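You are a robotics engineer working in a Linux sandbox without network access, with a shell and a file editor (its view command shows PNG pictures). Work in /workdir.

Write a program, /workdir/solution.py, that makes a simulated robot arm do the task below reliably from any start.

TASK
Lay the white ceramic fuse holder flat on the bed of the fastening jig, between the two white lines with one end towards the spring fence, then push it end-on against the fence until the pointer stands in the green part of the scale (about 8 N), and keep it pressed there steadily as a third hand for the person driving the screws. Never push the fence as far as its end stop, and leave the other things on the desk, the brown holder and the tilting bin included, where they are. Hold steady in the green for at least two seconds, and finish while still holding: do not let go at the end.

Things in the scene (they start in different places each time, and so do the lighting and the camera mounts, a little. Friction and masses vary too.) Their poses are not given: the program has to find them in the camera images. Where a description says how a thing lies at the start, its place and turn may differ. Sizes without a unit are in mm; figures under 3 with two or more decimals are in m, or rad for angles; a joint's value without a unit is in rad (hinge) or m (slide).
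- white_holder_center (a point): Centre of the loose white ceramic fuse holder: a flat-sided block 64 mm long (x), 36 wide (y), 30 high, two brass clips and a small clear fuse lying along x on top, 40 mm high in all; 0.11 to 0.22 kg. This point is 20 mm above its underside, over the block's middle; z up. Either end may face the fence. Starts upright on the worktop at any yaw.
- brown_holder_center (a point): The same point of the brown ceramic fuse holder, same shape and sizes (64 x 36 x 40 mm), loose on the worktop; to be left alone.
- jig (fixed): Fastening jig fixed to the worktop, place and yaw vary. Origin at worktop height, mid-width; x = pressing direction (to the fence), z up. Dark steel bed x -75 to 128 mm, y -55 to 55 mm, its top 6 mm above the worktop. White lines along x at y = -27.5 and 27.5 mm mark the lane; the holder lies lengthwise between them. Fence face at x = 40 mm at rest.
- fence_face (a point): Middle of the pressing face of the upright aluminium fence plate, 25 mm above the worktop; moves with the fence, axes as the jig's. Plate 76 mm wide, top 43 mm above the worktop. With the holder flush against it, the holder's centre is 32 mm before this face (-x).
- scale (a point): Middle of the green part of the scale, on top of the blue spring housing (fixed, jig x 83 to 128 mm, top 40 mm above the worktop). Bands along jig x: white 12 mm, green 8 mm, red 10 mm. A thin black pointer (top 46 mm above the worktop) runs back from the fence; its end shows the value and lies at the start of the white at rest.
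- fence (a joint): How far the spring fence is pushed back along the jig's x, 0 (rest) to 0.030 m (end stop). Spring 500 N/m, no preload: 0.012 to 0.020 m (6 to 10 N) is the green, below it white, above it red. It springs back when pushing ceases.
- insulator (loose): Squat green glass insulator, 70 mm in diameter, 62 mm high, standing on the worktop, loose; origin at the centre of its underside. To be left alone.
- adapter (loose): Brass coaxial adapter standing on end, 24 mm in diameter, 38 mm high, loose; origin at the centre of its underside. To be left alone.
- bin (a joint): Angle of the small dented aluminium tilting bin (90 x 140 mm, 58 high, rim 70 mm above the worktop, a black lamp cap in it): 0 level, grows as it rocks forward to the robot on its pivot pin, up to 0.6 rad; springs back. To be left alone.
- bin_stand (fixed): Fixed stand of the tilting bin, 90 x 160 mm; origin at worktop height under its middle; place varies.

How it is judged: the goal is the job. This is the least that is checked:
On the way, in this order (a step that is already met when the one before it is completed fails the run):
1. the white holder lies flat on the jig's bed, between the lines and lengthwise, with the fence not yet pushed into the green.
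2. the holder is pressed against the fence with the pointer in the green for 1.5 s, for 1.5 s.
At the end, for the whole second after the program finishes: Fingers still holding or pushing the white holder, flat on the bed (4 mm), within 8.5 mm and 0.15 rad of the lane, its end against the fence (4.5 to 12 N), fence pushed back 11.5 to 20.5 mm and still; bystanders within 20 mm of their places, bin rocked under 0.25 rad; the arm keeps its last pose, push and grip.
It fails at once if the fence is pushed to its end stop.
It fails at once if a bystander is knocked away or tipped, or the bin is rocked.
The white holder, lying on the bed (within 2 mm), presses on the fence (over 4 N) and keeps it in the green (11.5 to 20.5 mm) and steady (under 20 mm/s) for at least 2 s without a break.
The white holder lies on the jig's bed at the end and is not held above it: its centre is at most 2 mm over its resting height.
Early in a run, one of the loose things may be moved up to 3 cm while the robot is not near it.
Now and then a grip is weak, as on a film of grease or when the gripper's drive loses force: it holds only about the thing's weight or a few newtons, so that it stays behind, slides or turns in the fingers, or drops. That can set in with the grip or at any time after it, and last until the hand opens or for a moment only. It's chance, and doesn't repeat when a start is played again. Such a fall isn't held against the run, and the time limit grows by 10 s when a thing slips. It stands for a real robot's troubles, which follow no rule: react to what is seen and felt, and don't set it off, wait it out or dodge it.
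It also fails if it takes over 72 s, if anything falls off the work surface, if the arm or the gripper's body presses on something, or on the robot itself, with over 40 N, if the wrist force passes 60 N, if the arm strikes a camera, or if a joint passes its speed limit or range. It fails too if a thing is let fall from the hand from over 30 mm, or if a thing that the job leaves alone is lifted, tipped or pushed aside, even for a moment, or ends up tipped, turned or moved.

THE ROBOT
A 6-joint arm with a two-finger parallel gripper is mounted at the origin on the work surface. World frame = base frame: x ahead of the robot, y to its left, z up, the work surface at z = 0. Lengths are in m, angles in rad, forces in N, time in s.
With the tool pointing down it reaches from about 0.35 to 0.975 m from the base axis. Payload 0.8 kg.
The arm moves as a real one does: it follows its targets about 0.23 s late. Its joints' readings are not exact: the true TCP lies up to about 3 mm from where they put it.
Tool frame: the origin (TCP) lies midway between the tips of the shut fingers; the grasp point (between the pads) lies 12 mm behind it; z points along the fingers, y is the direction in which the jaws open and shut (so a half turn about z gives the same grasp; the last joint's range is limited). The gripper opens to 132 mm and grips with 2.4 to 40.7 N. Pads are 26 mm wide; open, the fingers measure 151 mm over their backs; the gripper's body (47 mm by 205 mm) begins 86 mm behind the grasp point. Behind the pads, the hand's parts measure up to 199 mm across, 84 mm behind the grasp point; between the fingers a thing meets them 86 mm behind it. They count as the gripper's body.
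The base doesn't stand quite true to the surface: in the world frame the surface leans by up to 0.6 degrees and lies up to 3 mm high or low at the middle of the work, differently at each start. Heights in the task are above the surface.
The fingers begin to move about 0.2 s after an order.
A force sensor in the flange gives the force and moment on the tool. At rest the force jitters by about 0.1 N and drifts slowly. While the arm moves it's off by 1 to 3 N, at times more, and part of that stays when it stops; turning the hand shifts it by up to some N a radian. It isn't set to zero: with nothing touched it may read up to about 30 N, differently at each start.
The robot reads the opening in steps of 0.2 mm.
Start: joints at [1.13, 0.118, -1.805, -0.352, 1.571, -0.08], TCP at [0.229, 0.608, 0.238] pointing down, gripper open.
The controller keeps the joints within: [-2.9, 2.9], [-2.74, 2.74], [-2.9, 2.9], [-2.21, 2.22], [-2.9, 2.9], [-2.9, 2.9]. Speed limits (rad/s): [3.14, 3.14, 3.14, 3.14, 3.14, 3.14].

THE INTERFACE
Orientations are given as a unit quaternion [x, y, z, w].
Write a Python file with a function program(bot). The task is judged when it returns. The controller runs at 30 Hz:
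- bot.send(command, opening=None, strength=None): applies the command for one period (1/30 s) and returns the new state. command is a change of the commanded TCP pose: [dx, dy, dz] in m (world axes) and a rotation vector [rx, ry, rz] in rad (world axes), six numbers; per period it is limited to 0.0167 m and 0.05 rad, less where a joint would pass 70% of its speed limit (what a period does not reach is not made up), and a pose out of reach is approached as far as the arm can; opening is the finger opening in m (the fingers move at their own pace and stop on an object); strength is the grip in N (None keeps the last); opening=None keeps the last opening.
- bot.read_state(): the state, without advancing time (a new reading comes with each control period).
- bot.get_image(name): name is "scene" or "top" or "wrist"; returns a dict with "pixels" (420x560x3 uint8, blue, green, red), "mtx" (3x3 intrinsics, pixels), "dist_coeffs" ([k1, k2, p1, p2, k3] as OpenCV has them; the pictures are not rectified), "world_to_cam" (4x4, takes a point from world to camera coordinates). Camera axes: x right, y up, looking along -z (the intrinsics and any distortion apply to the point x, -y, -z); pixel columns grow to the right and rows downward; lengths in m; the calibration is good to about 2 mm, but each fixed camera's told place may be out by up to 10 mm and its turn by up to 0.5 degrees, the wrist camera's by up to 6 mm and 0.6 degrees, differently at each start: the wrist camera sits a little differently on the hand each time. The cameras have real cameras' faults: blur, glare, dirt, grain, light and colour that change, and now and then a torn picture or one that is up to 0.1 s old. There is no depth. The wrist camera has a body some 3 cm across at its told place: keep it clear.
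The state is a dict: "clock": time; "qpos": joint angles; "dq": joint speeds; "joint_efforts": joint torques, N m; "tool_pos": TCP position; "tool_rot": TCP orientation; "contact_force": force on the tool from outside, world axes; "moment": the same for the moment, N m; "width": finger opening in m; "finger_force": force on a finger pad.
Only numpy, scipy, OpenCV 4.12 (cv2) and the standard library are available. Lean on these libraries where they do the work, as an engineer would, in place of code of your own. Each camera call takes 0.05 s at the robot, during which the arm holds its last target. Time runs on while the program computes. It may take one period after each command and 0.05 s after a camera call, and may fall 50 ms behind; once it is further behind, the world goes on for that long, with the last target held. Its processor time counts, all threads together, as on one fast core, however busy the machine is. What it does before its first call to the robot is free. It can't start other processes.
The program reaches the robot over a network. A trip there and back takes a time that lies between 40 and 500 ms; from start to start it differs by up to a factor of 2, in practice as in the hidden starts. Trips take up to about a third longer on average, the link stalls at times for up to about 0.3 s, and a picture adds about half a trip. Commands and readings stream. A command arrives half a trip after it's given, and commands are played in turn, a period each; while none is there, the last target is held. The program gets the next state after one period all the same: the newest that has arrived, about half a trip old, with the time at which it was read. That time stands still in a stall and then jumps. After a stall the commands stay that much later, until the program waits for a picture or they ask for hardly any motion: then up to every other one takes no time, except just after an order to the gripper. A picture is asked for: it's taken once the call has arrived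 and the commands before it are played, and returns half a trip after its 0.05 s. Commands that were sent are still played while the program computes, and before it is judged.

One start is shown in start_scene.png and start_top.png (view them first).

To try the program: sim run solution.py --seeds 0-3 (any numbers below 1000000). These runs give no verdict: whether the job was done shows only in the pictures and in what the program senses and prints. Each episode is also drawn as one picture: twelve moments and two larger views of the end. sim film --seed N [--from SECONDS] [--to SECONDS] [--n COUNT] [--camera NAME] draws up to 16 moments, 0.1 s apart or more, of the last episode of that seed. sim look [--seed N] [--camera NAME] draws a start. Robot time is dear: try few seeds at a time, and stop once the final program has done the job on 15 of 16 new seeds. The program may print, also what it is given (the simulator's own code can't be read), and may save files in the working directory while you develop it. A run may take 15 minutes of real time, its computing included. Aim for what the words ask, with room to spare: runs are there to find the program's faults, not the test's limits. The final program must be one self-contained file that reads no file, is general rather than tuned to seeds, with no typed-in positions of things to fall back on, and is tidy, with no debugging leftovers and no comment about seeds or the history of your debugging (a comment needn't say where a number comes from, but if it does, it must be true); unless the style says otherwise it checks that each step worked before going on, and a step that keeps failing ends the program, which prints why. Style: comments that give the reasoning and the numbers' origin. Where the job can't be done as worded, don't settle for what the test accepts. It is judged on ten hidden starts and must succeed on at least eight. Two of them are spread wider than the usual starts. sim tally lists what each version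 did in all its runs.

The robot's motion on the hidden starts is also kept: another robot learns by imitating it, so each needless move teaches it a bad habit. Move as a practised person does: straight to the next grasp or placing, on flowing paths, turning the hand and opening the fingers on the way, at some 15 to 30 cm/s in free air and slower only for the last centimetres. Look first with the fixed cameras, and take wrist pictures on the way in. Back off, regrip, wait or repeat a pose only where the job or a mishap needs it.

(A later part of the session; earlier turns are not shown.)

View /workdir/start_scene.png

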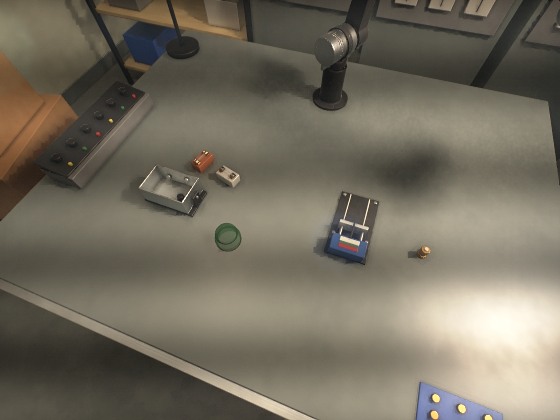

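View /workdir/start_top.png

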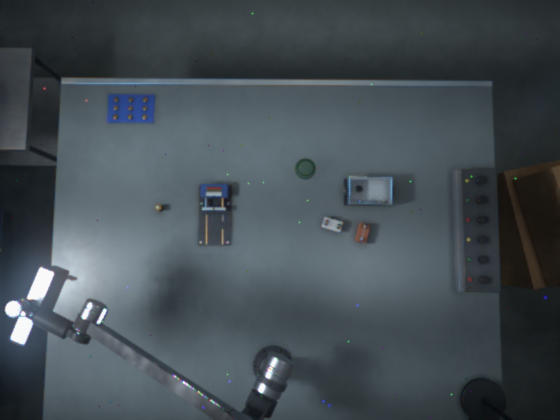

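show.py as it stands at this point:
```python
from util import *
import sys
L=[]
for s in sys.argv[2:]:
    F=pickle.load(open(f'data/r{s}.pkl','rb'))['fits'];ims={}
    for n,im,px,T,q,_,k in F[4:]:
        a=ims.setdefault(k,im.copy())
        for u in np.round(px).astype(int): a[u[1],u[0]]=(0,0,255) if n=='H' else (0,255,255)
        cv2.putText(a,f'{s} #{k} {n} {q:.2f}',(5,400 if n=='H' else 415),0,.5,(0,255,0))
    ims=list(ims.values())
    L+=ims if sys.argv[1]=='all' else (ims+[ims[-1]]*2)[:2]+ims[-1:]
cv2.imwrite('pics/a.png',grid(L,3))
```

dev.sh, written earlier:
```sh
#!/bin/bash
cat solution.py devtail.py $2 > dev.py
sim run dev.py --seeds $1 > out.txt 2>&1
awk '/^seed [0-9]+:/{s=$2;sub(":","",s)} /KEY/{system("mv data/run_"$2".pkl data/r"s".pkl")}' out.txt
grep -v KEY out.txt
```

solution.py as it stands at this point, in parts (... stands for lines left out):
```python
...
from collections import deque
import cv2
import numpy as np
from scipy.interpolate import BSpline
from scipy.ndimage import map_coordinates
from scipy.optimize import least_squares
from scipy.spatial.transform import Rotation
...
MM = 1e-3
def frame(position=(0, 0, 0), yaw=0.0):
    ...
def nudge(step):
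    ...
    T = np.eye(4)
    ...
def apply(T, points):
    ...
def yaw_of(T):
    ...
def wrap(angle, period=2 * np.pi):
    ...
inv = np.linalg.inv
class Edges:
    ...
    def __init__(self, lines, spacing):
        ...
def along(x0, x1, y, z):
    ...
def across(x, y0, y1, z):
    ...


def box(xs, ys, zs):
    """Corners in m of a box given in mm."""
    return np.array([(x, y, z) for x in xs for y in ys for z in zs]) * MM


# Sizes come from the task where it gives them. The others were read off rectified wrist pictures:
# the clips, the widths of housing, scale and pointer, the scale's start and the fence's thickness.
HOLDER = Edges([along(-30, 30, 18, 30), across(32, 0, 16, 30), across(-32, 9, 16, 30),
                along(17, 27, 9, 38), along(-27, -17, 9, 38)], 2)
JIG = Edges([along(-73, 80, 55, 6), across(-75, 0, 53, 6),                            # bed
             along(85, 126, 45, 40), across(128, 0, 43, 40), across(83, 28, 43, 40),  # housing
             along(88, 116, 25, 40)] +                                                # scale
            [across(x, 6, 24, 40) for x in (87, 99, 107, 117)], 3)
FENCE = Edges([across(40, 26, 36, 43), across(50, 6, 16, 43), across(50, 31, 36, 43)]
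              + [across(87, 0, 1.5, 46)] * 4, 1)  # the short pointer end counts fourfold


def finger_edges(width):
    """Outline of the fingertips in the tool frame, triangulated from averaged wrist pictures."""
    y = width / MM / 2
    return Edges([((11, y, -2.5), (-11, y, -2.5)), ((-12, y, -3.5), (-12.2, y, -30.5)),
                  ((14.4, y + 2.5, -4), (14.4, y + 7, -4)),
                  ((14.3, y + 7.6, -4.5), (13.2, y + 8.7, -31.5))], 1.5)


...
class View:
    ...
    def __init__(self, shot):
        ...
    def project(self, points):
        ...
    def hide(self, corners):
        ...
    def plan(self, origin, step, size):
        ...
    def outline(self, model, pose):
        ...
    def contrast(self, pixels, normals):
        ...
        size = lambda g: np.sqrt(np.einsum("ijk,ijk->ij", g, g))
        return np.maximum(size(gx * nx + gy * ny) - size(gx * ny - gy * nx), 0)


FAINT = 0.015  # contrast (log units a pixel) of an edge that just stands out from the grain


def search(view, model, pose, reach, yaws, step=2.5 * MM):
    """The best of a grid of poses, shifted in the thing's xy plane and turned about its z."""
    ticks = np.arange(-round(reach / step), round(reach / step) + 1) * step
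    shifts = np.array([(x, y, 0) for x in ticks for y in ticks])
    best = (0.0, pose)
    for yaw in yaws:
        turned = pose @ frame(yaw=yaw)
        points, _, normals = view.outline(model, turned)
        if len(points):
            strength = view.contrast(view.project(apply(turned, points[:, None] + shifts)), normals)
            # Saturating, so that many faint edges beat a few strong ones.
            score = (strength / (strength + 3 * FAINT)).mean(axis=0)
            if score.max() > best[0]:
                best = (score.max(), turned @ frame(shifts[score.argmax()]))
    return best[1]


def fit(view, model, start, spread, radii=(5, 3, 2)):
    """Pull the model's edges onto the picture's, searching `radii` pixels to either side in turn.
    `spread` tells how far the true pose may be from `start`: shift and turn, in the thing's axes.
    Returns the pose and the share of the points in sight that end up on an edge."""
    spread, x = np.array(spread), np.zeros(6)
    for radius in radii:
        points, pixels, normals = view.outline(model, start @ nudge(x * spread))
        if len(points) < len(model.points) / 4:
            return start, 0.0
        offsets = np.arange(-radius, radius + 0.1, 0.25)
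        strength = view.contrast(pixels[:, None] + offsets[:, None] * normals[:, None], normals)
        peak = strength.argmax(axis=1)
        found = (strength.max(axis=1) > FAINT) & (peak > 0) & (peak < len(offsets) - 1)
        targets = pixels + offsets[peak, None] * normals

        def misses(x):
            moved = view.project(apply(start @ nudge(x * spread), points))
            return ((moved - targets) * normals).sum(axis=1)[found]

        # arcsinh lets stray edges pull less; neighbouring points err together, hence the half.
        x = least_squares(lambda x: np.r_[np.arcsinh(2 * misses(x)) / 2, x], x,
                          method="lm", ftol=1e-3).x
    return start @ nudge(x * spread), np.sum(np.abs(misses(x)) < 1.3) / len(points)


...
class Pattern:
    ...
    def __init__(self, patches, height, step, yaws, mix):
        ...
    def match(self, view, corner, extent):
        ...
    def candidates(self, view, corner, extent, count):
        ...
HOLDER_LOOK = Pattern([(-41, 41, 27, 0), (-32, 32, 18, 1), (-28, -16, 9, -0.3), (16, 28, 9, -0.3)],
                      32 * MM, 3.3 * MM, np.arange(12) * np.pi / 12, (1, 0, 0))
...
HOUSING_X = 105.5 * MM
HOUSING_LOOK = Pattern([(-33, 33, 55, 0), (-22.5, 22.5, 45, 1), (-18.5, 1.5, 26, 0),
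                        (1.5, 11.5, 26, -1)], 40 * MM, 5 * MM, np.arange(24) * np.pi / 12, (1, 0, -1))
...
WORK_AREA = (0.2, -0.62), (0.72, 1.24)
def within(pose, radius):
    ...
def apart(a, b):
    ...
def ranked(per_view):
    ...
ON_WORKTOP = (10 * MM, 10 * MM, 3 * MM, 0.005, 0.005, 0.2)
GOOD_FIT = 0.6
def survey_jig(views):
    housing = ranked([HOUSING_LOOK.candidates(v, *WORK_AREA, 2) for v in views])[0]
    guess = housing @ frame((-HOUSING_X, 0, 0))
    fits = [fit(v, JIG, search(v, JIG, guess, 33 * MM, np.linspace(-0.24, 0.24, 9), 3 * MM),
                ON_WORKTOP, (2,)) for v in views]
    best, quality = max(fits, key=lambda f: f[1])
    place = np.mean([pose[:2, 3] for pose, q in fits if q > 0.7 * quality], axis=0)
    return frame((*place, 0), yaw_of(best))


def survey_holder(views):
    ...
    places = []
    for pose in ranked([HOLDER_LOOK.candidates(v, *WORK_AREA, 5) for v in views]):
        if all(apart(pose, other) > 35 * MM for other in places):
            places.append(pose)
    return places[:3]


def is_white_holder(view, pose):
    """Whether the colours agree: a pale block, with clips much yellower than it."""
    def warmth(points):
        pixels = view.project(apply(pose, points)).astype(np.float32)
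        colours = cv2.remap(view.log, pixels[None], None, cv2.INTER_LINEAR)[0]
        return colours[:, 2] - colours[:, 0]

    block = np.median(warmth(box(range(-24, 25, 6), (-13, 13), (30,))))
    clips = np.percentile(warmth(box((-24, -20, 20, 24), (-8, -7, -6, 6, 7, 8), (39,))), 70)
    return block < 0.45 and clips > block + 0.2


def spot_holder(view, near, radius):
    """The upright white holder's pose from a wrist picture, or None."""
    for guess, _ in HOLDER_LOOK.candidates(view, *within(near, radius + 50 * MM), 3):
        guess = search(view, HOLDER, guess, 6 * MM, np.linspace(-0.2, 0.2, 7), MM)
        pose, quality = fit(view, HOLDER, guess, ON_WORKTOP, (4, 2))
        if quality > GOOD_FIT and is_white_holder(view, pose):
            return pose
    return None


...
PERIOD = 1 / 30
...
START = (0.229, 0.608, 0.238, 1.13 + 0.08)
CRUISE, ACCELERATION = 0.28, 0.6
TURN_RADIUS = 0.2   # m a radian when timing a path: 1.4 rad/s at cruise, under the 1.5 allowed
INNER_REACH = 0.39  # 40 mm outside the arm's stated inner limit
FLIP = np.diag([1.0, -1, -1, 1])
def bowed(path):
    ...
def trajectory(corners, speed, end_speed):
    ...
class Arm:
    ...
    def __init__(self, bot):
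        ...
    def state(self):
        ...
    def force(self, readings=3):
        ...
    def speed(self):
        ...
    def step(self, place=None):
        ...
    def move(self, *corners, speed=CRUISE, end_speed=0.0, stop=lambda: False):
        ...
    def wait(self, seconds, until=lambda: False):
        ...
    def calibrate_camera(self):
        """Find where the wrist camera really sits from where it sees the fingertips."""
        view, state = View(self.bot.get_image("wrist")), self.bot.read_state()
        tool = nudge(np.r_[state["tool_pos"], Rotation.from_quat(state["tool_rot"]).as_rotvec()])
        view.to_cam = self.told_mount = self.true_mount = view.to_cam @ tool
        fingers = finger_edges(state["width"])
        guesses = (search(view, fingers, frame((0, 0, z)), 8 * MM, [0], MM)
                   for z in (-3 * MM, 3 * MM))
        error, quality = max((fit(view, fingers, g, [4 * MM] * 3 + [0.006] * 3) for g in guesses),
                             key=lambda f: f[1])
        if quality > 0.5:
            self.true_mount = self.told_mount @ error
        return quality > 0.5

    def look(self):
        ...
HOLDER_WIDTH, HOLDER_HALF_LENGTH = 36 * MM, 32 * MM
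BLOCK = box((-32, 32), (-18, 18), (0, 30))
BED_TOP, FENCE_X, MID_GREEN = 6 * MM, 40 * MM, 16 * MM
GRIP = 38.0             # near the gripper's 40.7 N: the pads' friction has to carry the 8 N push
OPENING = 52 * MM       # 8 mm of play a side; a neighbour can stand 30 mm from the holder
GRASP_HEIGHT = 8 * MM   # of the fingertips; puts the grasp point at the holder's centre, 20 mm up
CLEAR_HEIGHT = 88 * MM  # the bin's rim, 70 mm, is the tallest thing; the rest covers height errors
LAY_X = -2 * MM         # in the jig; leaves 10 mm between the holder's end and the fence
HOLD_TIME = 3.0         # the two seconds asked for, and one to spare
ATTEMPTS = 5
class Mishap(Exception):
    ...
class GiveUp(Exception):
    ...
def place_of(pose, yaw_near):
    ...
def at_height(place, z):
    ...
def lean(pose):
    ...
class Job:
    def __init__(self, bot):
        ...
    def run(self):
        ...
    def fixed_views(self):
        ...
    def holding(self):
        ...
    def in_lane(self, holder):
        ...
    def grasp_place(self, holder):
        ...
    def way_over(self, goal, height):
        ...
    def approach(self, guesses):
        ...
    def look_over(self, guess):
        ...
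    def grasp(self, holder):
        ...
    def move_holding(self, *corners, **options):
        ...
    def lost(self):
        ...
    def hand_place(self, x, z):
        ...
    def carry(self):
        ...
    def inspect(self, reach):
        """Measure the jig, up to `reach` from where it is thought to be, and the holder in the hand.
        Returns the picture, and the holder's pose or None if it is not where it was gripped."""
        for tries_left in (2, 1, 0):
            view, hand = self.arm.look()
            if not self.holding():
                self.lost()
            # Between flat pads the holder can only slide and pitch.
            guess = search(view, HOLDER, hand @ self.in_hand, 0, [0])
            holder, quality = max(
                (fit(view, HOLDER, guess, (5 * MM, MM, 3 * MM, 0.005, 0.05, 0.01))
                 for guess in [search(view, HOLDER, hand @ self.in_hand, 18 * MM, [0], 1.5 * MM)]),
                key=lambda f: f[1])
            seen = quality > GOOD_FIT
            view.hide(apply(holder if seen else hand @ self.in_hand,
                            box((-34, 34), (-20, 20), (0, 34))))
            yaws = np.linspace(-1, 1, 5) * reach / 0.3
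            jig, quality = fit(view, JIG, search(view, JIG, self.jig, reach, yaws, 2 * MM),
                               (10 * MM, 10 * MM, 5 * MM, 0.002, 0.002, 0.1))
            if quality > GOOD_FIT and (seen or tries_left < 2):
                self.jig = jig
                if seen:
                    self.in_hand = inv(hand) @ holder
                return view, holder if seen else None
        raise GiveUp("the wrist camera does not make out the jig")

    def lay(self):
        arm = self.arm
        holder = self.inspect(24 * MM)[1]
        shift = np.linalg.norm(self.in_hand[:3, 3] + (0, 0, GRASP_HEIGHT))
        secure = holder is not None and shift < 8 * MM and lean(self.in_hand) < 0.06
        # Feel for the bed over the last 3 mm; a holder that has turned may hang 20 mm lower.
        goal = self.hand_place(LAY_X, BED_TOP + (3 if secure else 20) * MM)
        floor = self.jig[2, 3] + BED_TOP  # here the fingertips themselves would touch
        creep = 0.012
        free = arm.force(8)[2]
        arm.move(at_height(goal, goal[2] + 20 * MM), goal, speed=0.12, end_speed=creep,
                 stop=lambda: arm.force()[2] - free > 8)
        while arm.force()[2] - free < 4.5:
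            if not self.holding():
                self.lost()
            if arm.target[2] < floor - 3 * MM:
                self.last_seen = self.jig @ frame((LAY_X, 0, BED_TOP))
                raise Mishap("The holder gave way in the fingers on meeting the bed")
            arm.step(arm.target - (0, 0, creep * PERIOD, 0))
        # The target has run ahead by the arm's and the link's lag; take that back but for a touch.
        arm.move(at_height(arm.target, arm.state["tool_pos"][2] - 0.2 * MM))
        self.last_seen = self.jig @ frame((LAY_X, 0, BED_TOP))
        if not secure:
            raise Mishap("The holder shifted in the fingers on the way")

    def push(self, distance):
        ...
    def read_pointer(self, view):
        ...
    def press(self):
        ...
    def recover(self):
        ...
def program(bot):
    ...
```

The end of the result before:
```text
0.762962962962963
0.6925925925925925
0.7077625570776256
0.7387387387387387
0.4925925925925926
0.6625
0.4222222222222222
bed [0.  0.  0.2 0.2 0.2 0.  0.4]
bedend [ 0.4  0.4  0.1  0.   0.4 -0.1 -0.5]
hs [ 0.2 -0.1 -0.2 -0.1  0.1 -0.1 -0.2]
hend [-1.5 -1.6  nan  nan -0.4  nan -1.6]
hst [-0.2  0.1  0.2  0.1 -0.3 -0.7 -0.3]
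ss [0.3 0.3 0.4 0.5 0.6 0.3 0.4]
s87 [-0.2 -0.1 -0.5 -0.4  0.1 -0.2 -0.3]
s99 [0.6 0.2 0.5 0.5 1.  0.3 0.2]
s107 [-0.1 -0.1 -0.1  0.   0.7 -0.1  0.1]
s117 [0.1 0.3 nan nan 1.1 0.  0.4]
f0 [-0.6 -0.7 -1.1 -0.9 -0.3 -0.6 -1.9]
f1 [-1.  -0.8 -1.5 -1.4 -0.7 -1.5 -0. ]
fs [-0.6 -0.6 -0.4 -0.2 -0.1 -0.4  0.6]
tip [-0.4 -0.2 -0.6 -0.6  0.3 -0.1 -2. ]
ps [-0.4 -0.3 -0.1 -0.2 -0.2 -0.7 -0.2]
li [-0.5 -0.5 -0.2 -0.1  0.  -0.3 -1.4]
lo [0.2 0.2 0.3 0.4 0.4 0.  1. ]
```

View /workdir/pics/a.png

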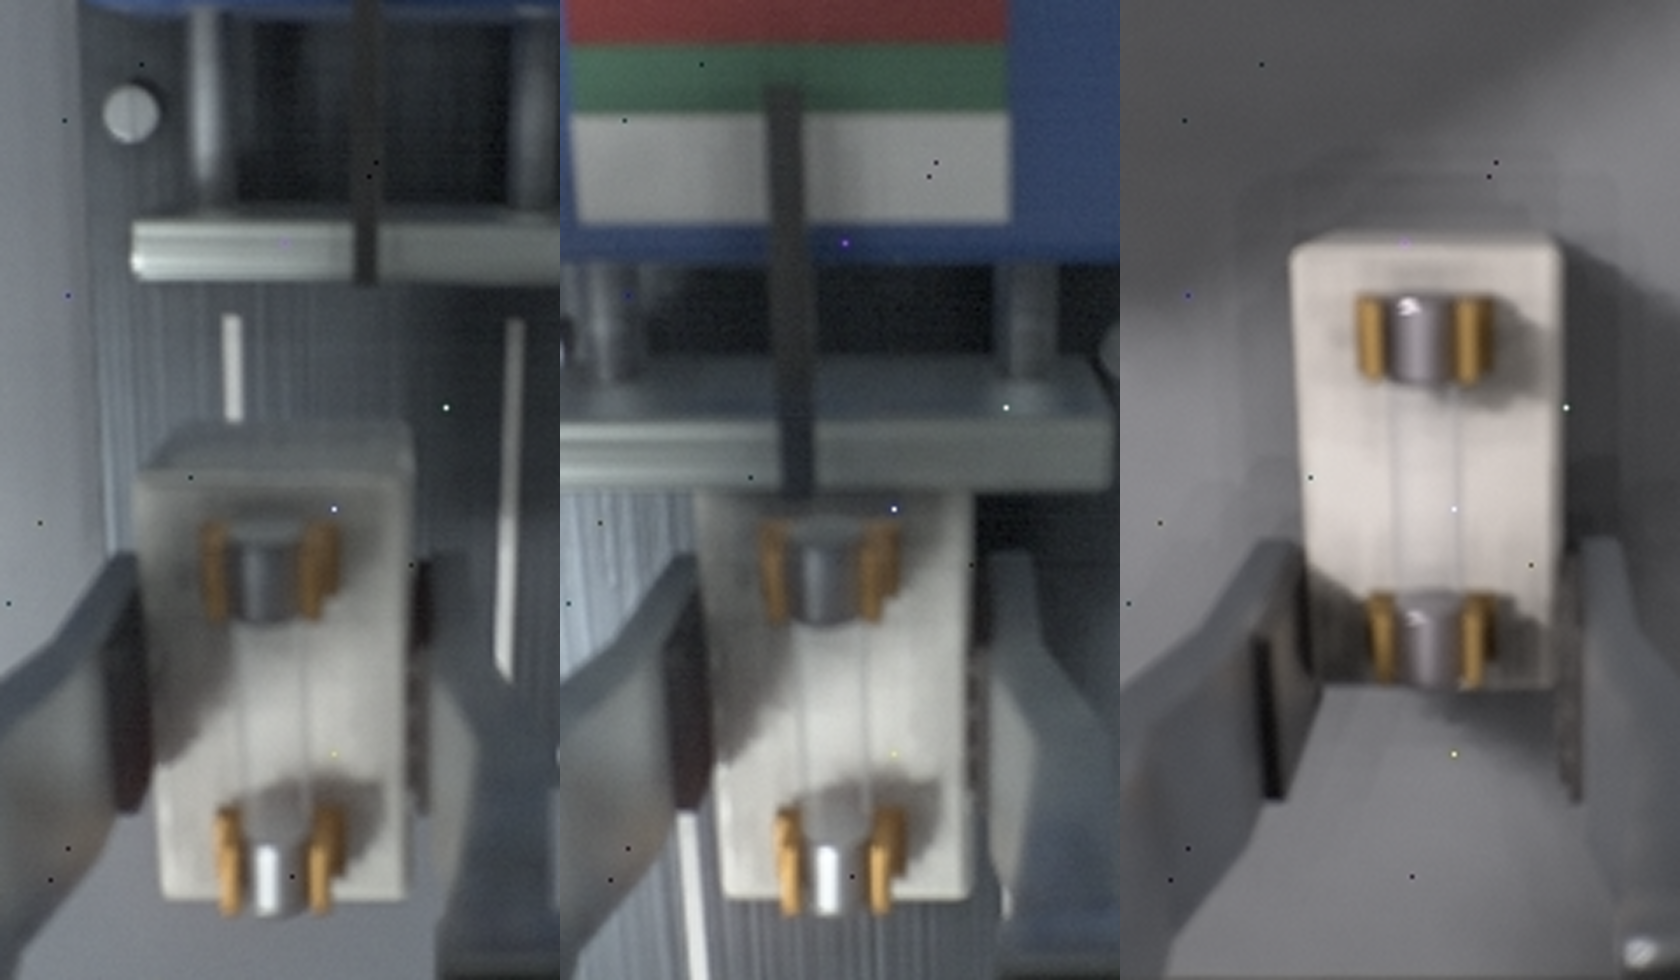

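```bash
cd /workdir; cat > ed.py <<'E'
s=open('solution.py').read()
def rep(a,b):
    global s
    assert s.count(a)==1,(s.count(a),a); s=s.replace(a,b)
def span(a,b,new):
    global s
    i=s.index(a);j=s.index(b,i); s=s[:i]+new+s[j:]
def save(): open('solution.py','w').write(s)
E
python3 - <<'E'
from ed import *
span("# Sizes come from","def finger_edges",'''# Sizes come from the task where it gives them. The others were measured in wrist pictures: the
# clips, the housing's and the scale's widths, the scale's start, and where the rounded edges of
# housing and fence appear.
HOLDER = Edges([along(-30, 30, 18, 30), across(32, 0, 16, 30), across(-32, 9, 16, 30),  # block
                along(17, 27, 9, 38), along(-27, -17, 9, 38)]                           # clips
               + [across(x, 0, 8, 39) for x in (-27, -17, 17, 27)], 2)
JIG = Edges([along(-73, 80, 55, 6), across(-75, 0, 53, 6),                              # bed
             along(85, 126, 45, 40), across(126.7, 0, 43, 40), across(83, 28, 43, 40),  # housing
             along(88, 116, 25.3, 40)]                                                  # scale
            + [across(x, 6, 24, 40) for x in (87, 99, 107, 117)], 3)
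FENCE = Edges([across(39.3, 6, 36, 43), across(48.8, 6, 36, 43)]
              + [across(86.6, 0, 1.5, 46)] * 5, 3)  # the pointer's end weighs as much as an edge


''')
span("def search(","def fit(",'''def clarity(view, pose, points, normals, shifts):
    """For each shift of the points, from 0 to 1, how well they lie on edges. It saturates, so that
    many faint edges beat a few strong ones."""
    strength = view.contrast(view.project(apply(pose, points[:, None] + shifts)), normals)
    return (strength / (strength + 3 * FAINT)).mean(axis=0)


def search(view, model, pose, reach, step, yaws=(0,)):
    """The best of a grid of poses, shifted up to `reach` in the thing's x and y, and turned."""
    xs, ys = (np.arange(-round(r / step), round(r / step) + 1) * step
              for r in np.broadcast_to(reach, 2))
    shifts = np.array([(x, y, 0) for x in xs for y in ys])
    best = (0.0, pose)
    for yaw in yaws:
        turned = pose @ frame(yaw=yaw)
        points, _, normals = view.outline(model, turned)
        if len(points):
            score = clarity(view, turned, points[::2], normals[::2], shifts)
            if score.max() > best[0]:
                best = (score.max(), turned @ frame(shifts[score.argmax()]))
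    return best[1]


''')
rep("    return start @ nudge(x * spread), np.sum(np.abs(misses(x)) < 1.3) / len(points)",
'''    tolerance = max(1.3, view.K[0, 0] * MM / (view.to_cam @ start)[2, 3])  # 1 mm, seen close up
    return start @ nudge(x * spread), np.sum(np.abs(misses(x)) < tolerance) / len(points)''')
rep("33 * MM, np.linspace(-0.24, 0.24, 9), 3 * MM)","33 * MM, 3 * MM, np.linspace(-0.24, 0.24, 9))")
rep("6 * MM, np.linspace(-0.2, 0.2, 7), MM)","6 * MM, MM, np.linspace(-0.2, 0.2, 7))")
rep("8 * MM, [0], MM)","8 * MM, MM)")
rep("reach, yaws, 2 * MM)","reach, 2 * MM, yaws)")
span("            guess = search(view, HOLDER, hand @ self.in_hand, 0","            seen =",'''            guess = search(view, HOLDER, hand @ frame(self.in_hand[:3, 3]), (24 * MM, 0), MM / 2)
            holder, quality = fit(view, HOLDER, guess, (3 * MM, MM, 2 * MM, 0.005, 0.03, 0.01))
''')
span("def is_white_holder","def spot_holder",'''def is_white(view, holder):
    """The brown holder has the same edges, but is far redder than the grey worktop round it."""
    pixels = view.project(apply(holder, box(range(-24, 25, 6), (-13, 13), (30,))))
    redness = view.log[..., 2] - view.log[..., 0]
    block = np.median(map_coordinates(redness, pixels.T[::-1], order=1))
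    return block - np.median(redness[::8, ::8]) < 0.45


''')
rep("quality > GOOD_FIT and is_white_holder(view, pose)","quality > 0.7 and is_white(view, pose)")
rep("arm.state[\"tool_pos\"][2] - 0.2 * MM","arm.state[\"tool_pos\"][2] + 0.2 * MM")
save()
E
./dev.sh 0-5; python3 show.py 3 0 1 2 3 4 5
```

View /workdir/pics/a.png

```text
seed 0: ran (12.63 s, 0.65 s of it while the program computed)
  peaks (forces smoothed over 0.04 s; joint_speed as a share of its limit): {'wrist_N': 3.67, 'joint_speed': 0.21}
  printed:
      fit J [554.8  76.9   4.8] yaw -0.397 lean 0.002 q 0.83
      fit J [545.7  73.7  10. ] yaw -0.396 lean 0.006 q 0.90
      fit F [-6.5  0.3  2.1] yaw -0.006 lean 0.006 q 0.92
      fit F [-6.5  0.3  2. ] yaw -0.006 lean 0.006 q 0.92
    1.1 approach
      fit H [ 469.1 -369.7    5.1] yaw 2.411 lean 0.001 q 0.73
    6.1 grasp
    7.7 carry
    10.3 lay
      fit H [548.2  74.6  66.5] yaw -0.386 lean 0.037 q 0.45
      fit J [ 5.468e+02  7.230e+01 -5.000e-01] yaw -0.397 lean 0.001 q 0.47
      fit H [548.4  75.1  65.7] yaw -0.388 lean 0.035 q 0.45
      fit J [546.8  72.3  -0.6] yaw -0.396 lean 0.000 q 0.44
      fit H [548.2  75.3  65.2] yaw -0.390 lean 0.032 q 0.47
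      fit J [ 5.467e+02  7.230e+01 -1.000e-01] yaw -0.394 lean 0.000 q 0.47
    Stopped: the wrist camera does not make out the jig.
seed 1: ran (20.31 s, 0.65 s of it while the program computed)
  peaks (forces smoothed over 0.04 s; joint_speed as a share of its limit): {'wrist_N': 13.66, 'joint_speed': 0.28}
  printed:
      fit J [515.  105.7   3.4] yaw 0.371 lean 0.001 q 0.82
      fit J [533.9  89.3   2.8] yaw 0.364 lean 0.001 q 0.80
      fit F [-3.3 -5.2 -1.2] yaw -0.003 lean 0.003 q 1.00
      fit F [-3.4 -5.2 -1.2] yaw -0.002 lean 0.004 q 1.00
    1.3 approach
      fit H [ 6.276e+02 -3.155e+02  3.000e-01] yaw 1.037 lean 0.001 q 0.85
    6.1 grasp
    7.9 carry
    10.4 lay
      fit H [512.2  93.5  58.9] yaw 0.360 lean 0.021 q 0.63
      fit J [526.9  88.8   2.3] yaw 0.357 lean 0.000 q 0.85
    13.3 press
      fit H [547.9  94.1   5.9] yaw 0.344 lean 0.019 q 0.62
      fit J [526.9  89.1   1.1] yaw 0.351 lean 0.001 q 0.77
    15.5 pointer 15.8 inhand [-1.3 -0.1 -9.3] 0.024 onjig [21.4 -2.5  4.8] ff 38
      fit H [548.   94.1   6.2] yaw 0.344 lean 0.022 q 0.65
    16.2 pointer 15.8 inhand [-1.1 -0.1 -9. ] 0.028 onjig [21.5 -2.6  5.2] ff 38
      fit H [548.1  94.1   6.3] yaw 0.344 lean 0.022 q 0.65
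    16.9 pointer 16.0 inhand [-1.  -0.1 -8.9] 0.028 onjig [21.6 -2.6  5.3] ff 38
      fit H [548.1  94.2   6.3] yaw 0.344 lean 0.022 q 0.64
    17.5 pointer 16.0 inhand [-1.  -0.1 -8.9] 0.028 onjig [21.6 -2.7  5.4] ff 38
      fit H [548.   94.1   6.2] yaw 0.344 lean 0.020 q 0.65
    18.2 pointer 15.5 inhand [-1.2 -0.1 -9.1] 0.026 onjig [21.5 -2.7  5.3] ff 38
      fit H [547.9  94.1   6.2] yaw 0.344 lean 0.020 q 0.62
    18.9 pointer 16.0 inhand [-1.2 -0.1 -9.1] 0.026 onjig [21.4 -2.6  5.1] ff 38
    Holding in the green, the fence pushed back 16.0 mm.
seed 2: ran (59.47 s, 1.27 s of it while the program computed)
  peaks (forces smoothed over 0.04 s; joint_speed as a share of its limit): {'wrist_N': 17.24, 'joint_speed': 0.34}
  printed:
      fit J [514.6 219.2   4.7] yaw -0.323 lean 0.002 q 0.80
      fit J [503.3 223.8   1. ] yaw -0.326 lean 0.001 q 0.88
      fit F [-5.3  0.   1.2] yaw 0.006 lean 0.003 q 1.00
      fit F [-5.3  0.   1.2] yaw 0.005 lean 0.002 q 1.00
    1.2 approach
      fit H [ 419.1 -174.8   -2.5] yaw 0.387 lean 0.001 q 0.77
    5.2 grasp
    7.0 carry
    9.5 lay
      fit H [495.7 224.8  61.8] yaw -0.325 lean 0.006 q 0.52
      fit J [504.9 215.4   3.7] yaw -0.333 lean 0.001 q 0.85
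      fit H [496.3 225.7  62.3] yaw -0.324 lean 0.007 q 0.53
      fit J [504.9 215.4   3.5] yaw -0.334 lean 0.001 q 0.76
    The holder shifted in the fingers on the way; taking hold again.
    13.4 recover
      fit H [500.6 220.5   4.5] yaw 2.794 lean 0.002 q 0.53
      fit H [453.4 159.7   0. ] yaw 2.728 lean 0.000 q 0.14
      fit H [583.4 286.8   0. ] yaw 0.262 lean 0.000 q 0.00
      fit H [503.  219.7   4.5] yaw 2.801 lean 0.000 q 0.69
      fit H [403.2 300.5   0. ] yaw 1.509 lean 0.000 q 0.00
      fit H [453.8 159.   -0. ] yaw 2.831 lean 0.000 q 0.21
      fit H [502.6 219.9   3.7] yaw 2.803 lean 0.001 q 0.70
      fit H [402.  303.3   0. ] yaw 1.176 lean 0.000 q 0.00
      fit H [453.8 159.4  -0. ] yaw 2.810 lean 0.000 q 0.21
    16.8 approach
    17.8 grasp
    19.5 press
      fit H [523.2 215.3   9.3] yaw -0.338 lean 0.026 q 0.54
      fit H [523.5 215.3   9.5] yaw -0.338 lean 0.029 q 0.55
    24.9 pointer 11.2 inhand [ 0.  0. -8.] 0.000 onjig [18.   5.7  5.8] ff 38
    The holder slid in the fingers under the push; taking hold again.
    26.4 recover
      fit H [499.1 221.7   5.3] yaw 2.725 lean 0.000 q 0.31
      fit H [586.4 163.9   1.7] yaw 0.305 lean 0.001 q 0.15
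      fit H [4.712e+02 1.578e+02 3.000e-01] yaw 2.715 lean 0.000 q 0.12
    29.2 grasp
    31.7 press
      fit H [512.5 212.9   6.8] yaw -0.336 lean 0.013 q 0.60
    32.9 pointer 0.2 inhand [-15.5   0.3  -6.4] 0.013 onjig [ 8.4 -0.3  3.1] ff 5
    The holder slid in the fingers under the push; taking hold again.
    34.0 recover
      fit H [505.8 215.6   6.7] yaw 2.802 lean 0.001 q 0.67
      fit H [480.2 157.7   0. ] yaw 2.681 lean 0.000 q 0.08
      fit H [605.5 281.9   0. ] yaw 0.062 lean 0.000 q 0.00
    36.3 grasp
    37.8 press
      fit H [523.6 214.8   9.5] yaw -0.340 lean 0.027 q 0.52
      fit H [524.  214.8   9.8] yaw -0.339 lean 0.033 q 0.52
    42.9 pointer 11.8 inhand [ 0.  0. -8.] 0.000 onjig [18.7  5.3  6.2] ff 38
    The holder slid in the fingers under the push; taking hold again.
    44.5 recover
      fit H [498.1 222.6   2.8] yaw 2.699 lean 0.000 q 0.29
      fit H [586.5 163.6   2.7] yaw 0.295 lean 0.000 q 0.12
      fit H [4.736e+02 1.594e+02 1.000e-01] yaw 2.646 lean 0.000 q 0.24
    47.2 grasp
    48.6 press
      fit H [522.9 215.5   7.1] yaw -0.337 lean 0.017 q 0.52
      fit H [522.8 215.5   7.1] yaw -0.339 lean 0.017 q 0.52
    53.7 pointer 12.5 inhand [ 0.  0. -8.] 0.000 onjig [17.3  5.6  3.2] ff 38
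    The holder slid in the fingers under the push; taking hold again.
    55.3 recover
      fit H [499.1 219.8   6.8] yaw 2.800 lean 0.000 q 0.49
      fit H [585.8 164.4   1.5] yaw 0.330 lean 0.000 q 0.12
      fit H [471.2 157.   -0. ] yaw 2.784 lean 0.000 q 0.16
    Stopped: no lasting hold in 5 attempts.
seed 3: ran (60.31 s, 1.52 s of it while the program computed)
  peaks (forces smoothed over 0.04 s; joint_speed as a share of its limit): {'wrist_N': 22.37, 'joint_speed': 0.44}
  printed:
      fit J [410.2 189.2   3.7] yaw 0.074 lean 0.001 q 0.83
      fit J [415.4 200.2  -1.1] yaw 0.073 lean 0.005 q 0.84
      fit F [-0.9 -0.9 -2.5] yaw 0.001 lean 0.003 q 1.00
      fit F [-0.9 -0.8 -2.5] yaw 0.001 lean 0.003 q 1.00
    1.1 approach
      fit H [ 574.  -343.    -1.7] yaw 0.043 lean 0.001 q 0.82
    6.0 grasp
    7.6 carry
    The holder slipped out of the fingers; taking hold again.
    8.3 recover
      fit H [ 568.3 -339.7   -2.8] yaw 0.060 lean 0.001 q 0.79
    9.4 grasp
    10.8 carry
    13.8 lay
      fit H [401.6 193.2  62.7] yaw 0.068 lean 0.003 q 0.55
      fit J [4.117e+02 1.991e+02 4.000e-01] yaw 0.062 lean 0.000 q 0.87
      fit H [401.1 193.3  62. ] yaw 0.068 lean 0.004 q 0.53
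    The holder gave way in the fingers on meeting the bed; taking hold again.
    17.9 recover
      fit H [412.4 201.5  -0.5] yaw 0.063 lean 0.002 q 0.64
      fit H [407.3 273.4   0. ] yaw 1.242 lean 0.000 q 0.00
      fit H [475.1 267.2  -0. ] yaw 0.179 lean 0.000 q 0.12
    21.3 grasp
    22.9 press
      fit H [429.4 206.6   3.6] yaw 0.059 lean 0.030 q 0.68
    26.3 pointer 13.0 inhand [-2.4  0.1 -7.4] 0.025 onjig [18.4  6.2  3.6] ff 38
    The holder slid in the fingers under the push; taking hold again.
    27.9 recover
      fit H [414.1 205.    4. ] yaw 0.053 lean 0.002 q 0.63
      fit H [418.9 267.8  -0. ] yaw 2.832 lean 0.000 q 0.05
      fit H [490.8 269.2   0. ] yaw 0.144 lean 0.000 q 0.13
      fit H [418.9 205.9   7.6] yaw 0.058 lean 0.002 q 0.67
      fit H [330.6 317.5   0. ] yaw 2.033 lean 0.000 q 0.00
      fit H [441.5 206.    1.9] yaw 1.619 lean 0.001 q 0.43
      fit H [418.4 205.7   6.7] yaw 0.064 lean 0.002 q 0.54
      fit H [329.9 321.    0. ] yaw 1.899 lean 0.000 q 0.00
      fit H [441.5 206.1   1.6] yaw 1.621 lean 0.000 q 0.44
    31.2 approach
      fit H [418.4 205.9   6.7] yaw 0.052 lean 0.002 q 0.64
      fit H [363.7 320.3   0. ] yaw 2.156 lean 0.000 q 0.00
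      fit H [304.9 274.7   0. ] yaw 2.156 lean 0.000 q 0.00
      fit H [418.4 205.9   5.9] yaw 0.058 lean 0.002 q 0.63
      fit H [370.8 315.3   0. ] yaw 2.223 lean 0.000 q 0.00
      fit H [3.390e+02 2.488e+02 1.000e-01] yaw 2.750 lean 0.000 q 0.13
      fit H [383.2 221.2   0. ] yaw 1.571 lean 0.000 q 0.00
      fit H [164.4 149.9   0. ] yaw 2.228 lean 0.000 q 0.00
      fit H [ 3.910e+02  1.109e+02 -3.000e-01] yaw 0.087 lean 0.000 q 0.24
      fit H [383.2 226.2   0. ] yaw 1.571 lean 0.000 q 0.00
      fit H [157.9 153.2   0. ] yaw 2.028 lean 0.000 q 0.00
      fit H [203.  180.8   0. ] yaw 1.633 lean 0.000 q 0.00
    38.5 grasp
    42.1 carry
    43.4 lay
      fit H [399.1 198.9  62. ] yaw 0.059 lean 0.007 q 0.52
      fit H [398.6 198.8  61. ] yaw 0.059 lean 0.008 q 0.55
    The holder shifted in the fingers on the way; taking hold again.
    47.5 recover
      fit H [412.  199.6   5.2] yaw 0.055 lean 0.003 q 0.66
      fit H [396.5 268.1  -0. ] yaw 1.989 lean 0.000 q 0.04
      fit H [474.5 267.8   0. ] yaw 0.155 lean 0.000 q 0.12
    49.7 grasp
    51.2 press
      fit H [429.9 206.    4.6] yaw 0.061 lean 0.033 q 0.63
    54.8 pointer 12.5 inhand [-2.   0.1 -8.5] 0.028 onjig [18.8  5.4  4.7] ff 38
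    The holder slid in the fingers under the push; taking hold again.
    56.4 recover
      fit H [412.2 205.1  -1.5] yaw 0.061 lean 0.000 q 0.55
      fit H [414.1 270.3  -0. ] yaw 2.856 lean 0.000 q 0.03
      fit H [4.257e+02 1.285e+02 1.000e-01] yaw 1.170 lean 0.000 q 0.06
    Stopped: no lasting hold in 5 attempts.
seed 4: ran (63.6 s, 1.26 s of it while the program computed)
  peaks (forces smoothed over 0.04 s; joint_speed as a share of its limit): {'wrist_N': 17.58, 'joint_speed': 0.46}
  printed:
      fit J [551.   79.1   2.7] yaw -0.342 lean 0.000 q 0.85
      fit J [553.9  76.4   6. ] yaw -0.311 lean 0.008 q 0.80
      fit F [ 0.1 -1.   4.3] yaw -0.004 lean 0.003 q 0.93
      fit F [ 0.1 -1.   4.4] yaw -0.004 lean 0.003 q 0.94
    1.1 approach
      fit H [ 463.1 -286.5    3.1] yaw 0.351 lean 0.001 q 0.82
    5.8 grasp
    7.5 carry
    9.9 lay
      fit H [539.8  80.9  59.7] yaw -0.342 lean 0.009 q 0.61
      fit J [561.4  76.7   4.3] yaw -0.340 lean 0.001 q 0.99
    12.6 press
      fit H [580.5  73.3   8.7] yaw -0.342 lean 0.009 q 0.57
      fit J [561.1  76.9   4.5] yaw -0.340 lean 0.001 q 0.92
      fit H [580.4  73.4   8.7] yaw -0.342 lean 0.009 q 0.57
    18.0 pointer 14.5 inhand [-1.3 -0.1 -8.7] 0.008 onjig [19.4  3.2  4.3] ff 38
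    The holder slid in the fingers under the push; taking hold again.
    19.5 recover
    20.2 grasp
    20.8 press
      fit H [581.1  76.3   8.9] yaw -0.343 lean 0.029 q 0.68
    24.2 pointer 13.2 inhand [ 0.   0.3 -8.1] 0.027 onjig [19.1  6.2  4.4] ff 38
    The holder slid in the fingers under the push; taking hold again.
    25.9 recover
      fit H [565.2  80.7   4.6] yaw 2.805 lean 0.000 q 0.54
      fit H [528.6   7.   -0. ] yaw 1.130 lean 0.000 q 0.03
      fit H [ 6.039e+02  1.347e+02 -1.000e-01] yaw 2.529 lean 0.000 q 0.07
      fit H [569.4  79.   10.2] yaw 2.800 lean 0.001 q 0.68
      fit H [476.3  87.1   0. ] yaw 1.220 lean 0.000 q 0.35
      fit H [457.1   6.3   0. ] yaw 1.309 lean 0.000 q 0.00
      fit H [568.5  79.7   7.4] yaw 2.802 lean 0.002 q 0.63
      fit H [476.1  86.   -0. ] yaw 1.217 lean 0.000 q 0.35
      fit H [458.9   9.7   0. ] yaw 1.176 lean 0.000 q 0.00
    29.2 approach
      fit H [568.2  78.3   6. ] yaw 2.800 lean 0.002 q 0.65
      fit H [487.4  94.3   0.5] yaw -0.159 lean 0.000 q 0.15
      fit H [607.4 273.1   0. ] yaw 2.746 lean 0.000 q 0.00
      fit H [568.3  78.4   6.2] yaw 2.803 lean 0.002 q 0.68
      fit H [ 4.872e+02  8.260e+01 -4.000e-01] yaw 0.185 lean 0.000 q 0.08
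      fit H [610.  272.1   0. ] yaw 2.946 lean 0.000 q 0.00
      fit H [ 402.  -569.9    0. ] yaw 1.771 lean 0.000 q 0.00
      fit H [ 403.9 -653.4    0. ] yaw 1.699 lean 0.000 q 0.00
      fit H [ 418.4 -712.4    0. ] yaw 0.062 lean 0.000 q 0.00
      fit H [ 4.021e+02 -6.511e+02 -2.000e-01] yaw 1.708 lean 0.000 q 0.39
      fit H [ 4.028e+02 -5.806e+02  2.000e-01] yaw 1.674 lean 0.000 q 0.39
      fit H [ 416.9 -712.6    0. ] yaw 0.062 lean 0.000 q 0.00
    40.6 grasp
    42.1 press
      fit H [580.4  76.8   7.6] yaw -0.348 lean 0.017 q 0.59
      fit H [580.5  76.7   7.8] yaw -0.348 lean 0.017 q 0.61
    47.2 pointer 13.5 inhand [-1.2  0.4 -7.7] 0.009 onjig [18.4  6.4  3.2] ff 38
    The holder slid in the fingers under the push; taking hold again.
    48.8 recover
    50.0 grasp
    50.6 press
      fit H [581.9  77.8   7.9] yaw -0.340 lean 0.019 q 0.56
      fit H [581.9  77.9   7.9] yaw -0.340 lean 0.019 q 0.55
    55.7 pointer 14.8 inhand [ 0.  0. -8.] 0.000 onjig [19.4  7.9  3.2] ff 38
    The holder slid in the fingers under the push; taking hold again.
    57.4 recover
    58.0 grasp
    58.7 press
      fit H [568.9  74.3   7.6] yaw -0.340 lean 0.005 q 0.64
    60.2 pointer 4.5 inhand [-15.2   0.1  -7.1] 0.002 onjig [8.3 0.1 2.9] ff 28
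    The holder slid in the fingers under the push; taking hold again.
    61.5 recover
    Stopped: no lasting hold in 5 attempts.
seed 5: ran (47.52 s, 0.65 s of it while the program computed)
  peaks (forces smoothed over 0.04 s; joint_speed as a share of its limit): {'wrist_N': 13.52, 'joint_speed': 0.2}
  printed:
      fit J [556.1 179.2   3.1] yaw -0.170 lean 0.001 q 0.81
      fit J [560.2 177.1   3.3] yaw -0.166 lean 0.005 q 0.93
      fit F [3.3 0.4 2.3] yaw 0.004 lean 0.004 q 0.89
      fit F [3.3 0.4 2.3] yaw 0.005 lean 0.004 q 0.89
    1.3 approach
      fit H [ 466.1 -228.7   -3.1] yaw 2.103 lean 0.002 q 0.74
    6.1 grasp
    7.7 carry
    10.4 lay
      fit H [545.4 179.6  61.5] yaw -0.167 lean 0.004 q 0.62
      fit J [559.5 179.5   3.2] yaw -0.183 lean 0.001 q 0.87
    13.0 press
      fit H [580.4 177.7   9.1] yaw -0.180 lean 0.010 q 0.55
      fit J [559.2 179.2   2.2] yaw -0.181 lean 0.002 q 0.77
      fit H [580.3 177.7   9.3] yaw -0.181 lean 0.005 q 0.61
    18.5 pointer 15.5 inhand [-0.7 -0.3 -6.6] 0.010 onjig [21.   2.4  7.1] ff 38
      fit H [580.4 177.7   9.4] yaw -0.181 lean 0.006 q 0.60
      fit H [580.4 177.7   9.4] yaw -0.181 lean 0.007 q 0.58
    22.4 pointer 15.5 inhand [-0.7 -0.3 -6.6] 0.010 onjig [21.1  2.4  7.3] ff 38
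    The holder slid in the fingers under the push; taking hold again.
    24.1 recover
    24.8 grasp
    25.4 press
      fit H [568.  177.5   7.7] yaw -0.181 lean 0.003 q 0.63
    26.9 pointer 4.5 inhand [-14.7  -0.3  -7.6] 0.005 onjig [ 8.9 -0.1  5.7] ff 27
    The holder slid in the fingers under the push; taking hold again.
    28.0 recover
    28.7 grasp
    29.5 press
      fit H [576.3 179.    7.2] yaw -0.180 lean 0.007 q 0.60
      fit H [576.3 179.    7.2] yaw -0.181 lean 0.007 q 0.60
    31.6 pointer 19.5 inhand [ 0.  0. -8.] 0.000 onjig [16.8  2.7  5.1] ff 38
    The holder slid in the fingers under the push; taking hold again.
    33.1 recover
    33.9 grasp
    34.6 press
      fit H [580.3 178.2   7.6] yaw -0.178 lean 0.012 q 0.58
      fit H [580.4 178.2   7.7] yaw -0.178 lean 0.010 q 0.61
    40.1 pointer 16.2 inhand [ 0.2 -0.3 -7.7] 0.004 onjig [21.   2.6  5.8] ff 38
      fit H [580.5 178.1   7.8] yaw -0.177 lean 0.008 q 0.63
    42.2 pointer 16.2 inhand [ 0.3 -0.4 -7.6] 0.002 onjig [21.   2.5  6. ] ff 38
      fit H [580.2 178.1   7.7] yaw -0.177 lean 0.014 q 0.60
      fit J [559.4 179.4   1.7] yaw -0.184 lean 0.006 q 0.70
      fit H [580.5 178.1   7.8] yaw -0.177 lean 0.008 q 0.61
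      fit J [559.4 179.4   1.7] yaw -0.184 lean 0.006 q 0.70
    46.1 pointer 16.2 inhand [ 0.3 -0.4 -7.6] 0.002 onjig [21.   2.5  6. ] ff 38
    Holding in the green, the fence pushed back 16.2 mm.
seed 0 drawn, picture: /workdir/pics/film_25_0.png
seed 1 drawn, picture: /workdir/pics/film_25_1.png
seed 2 drawn, picture: /workdir/pics/film_25_2.png
seed 3 drawn, picture: /workdir/pics/film_25_3.png
seed 4 drawn, picture: /workdir/pics/film_25_4.png
seed 5 drawn, picture: /workdir/pics/film_25_5.png
6 run
```

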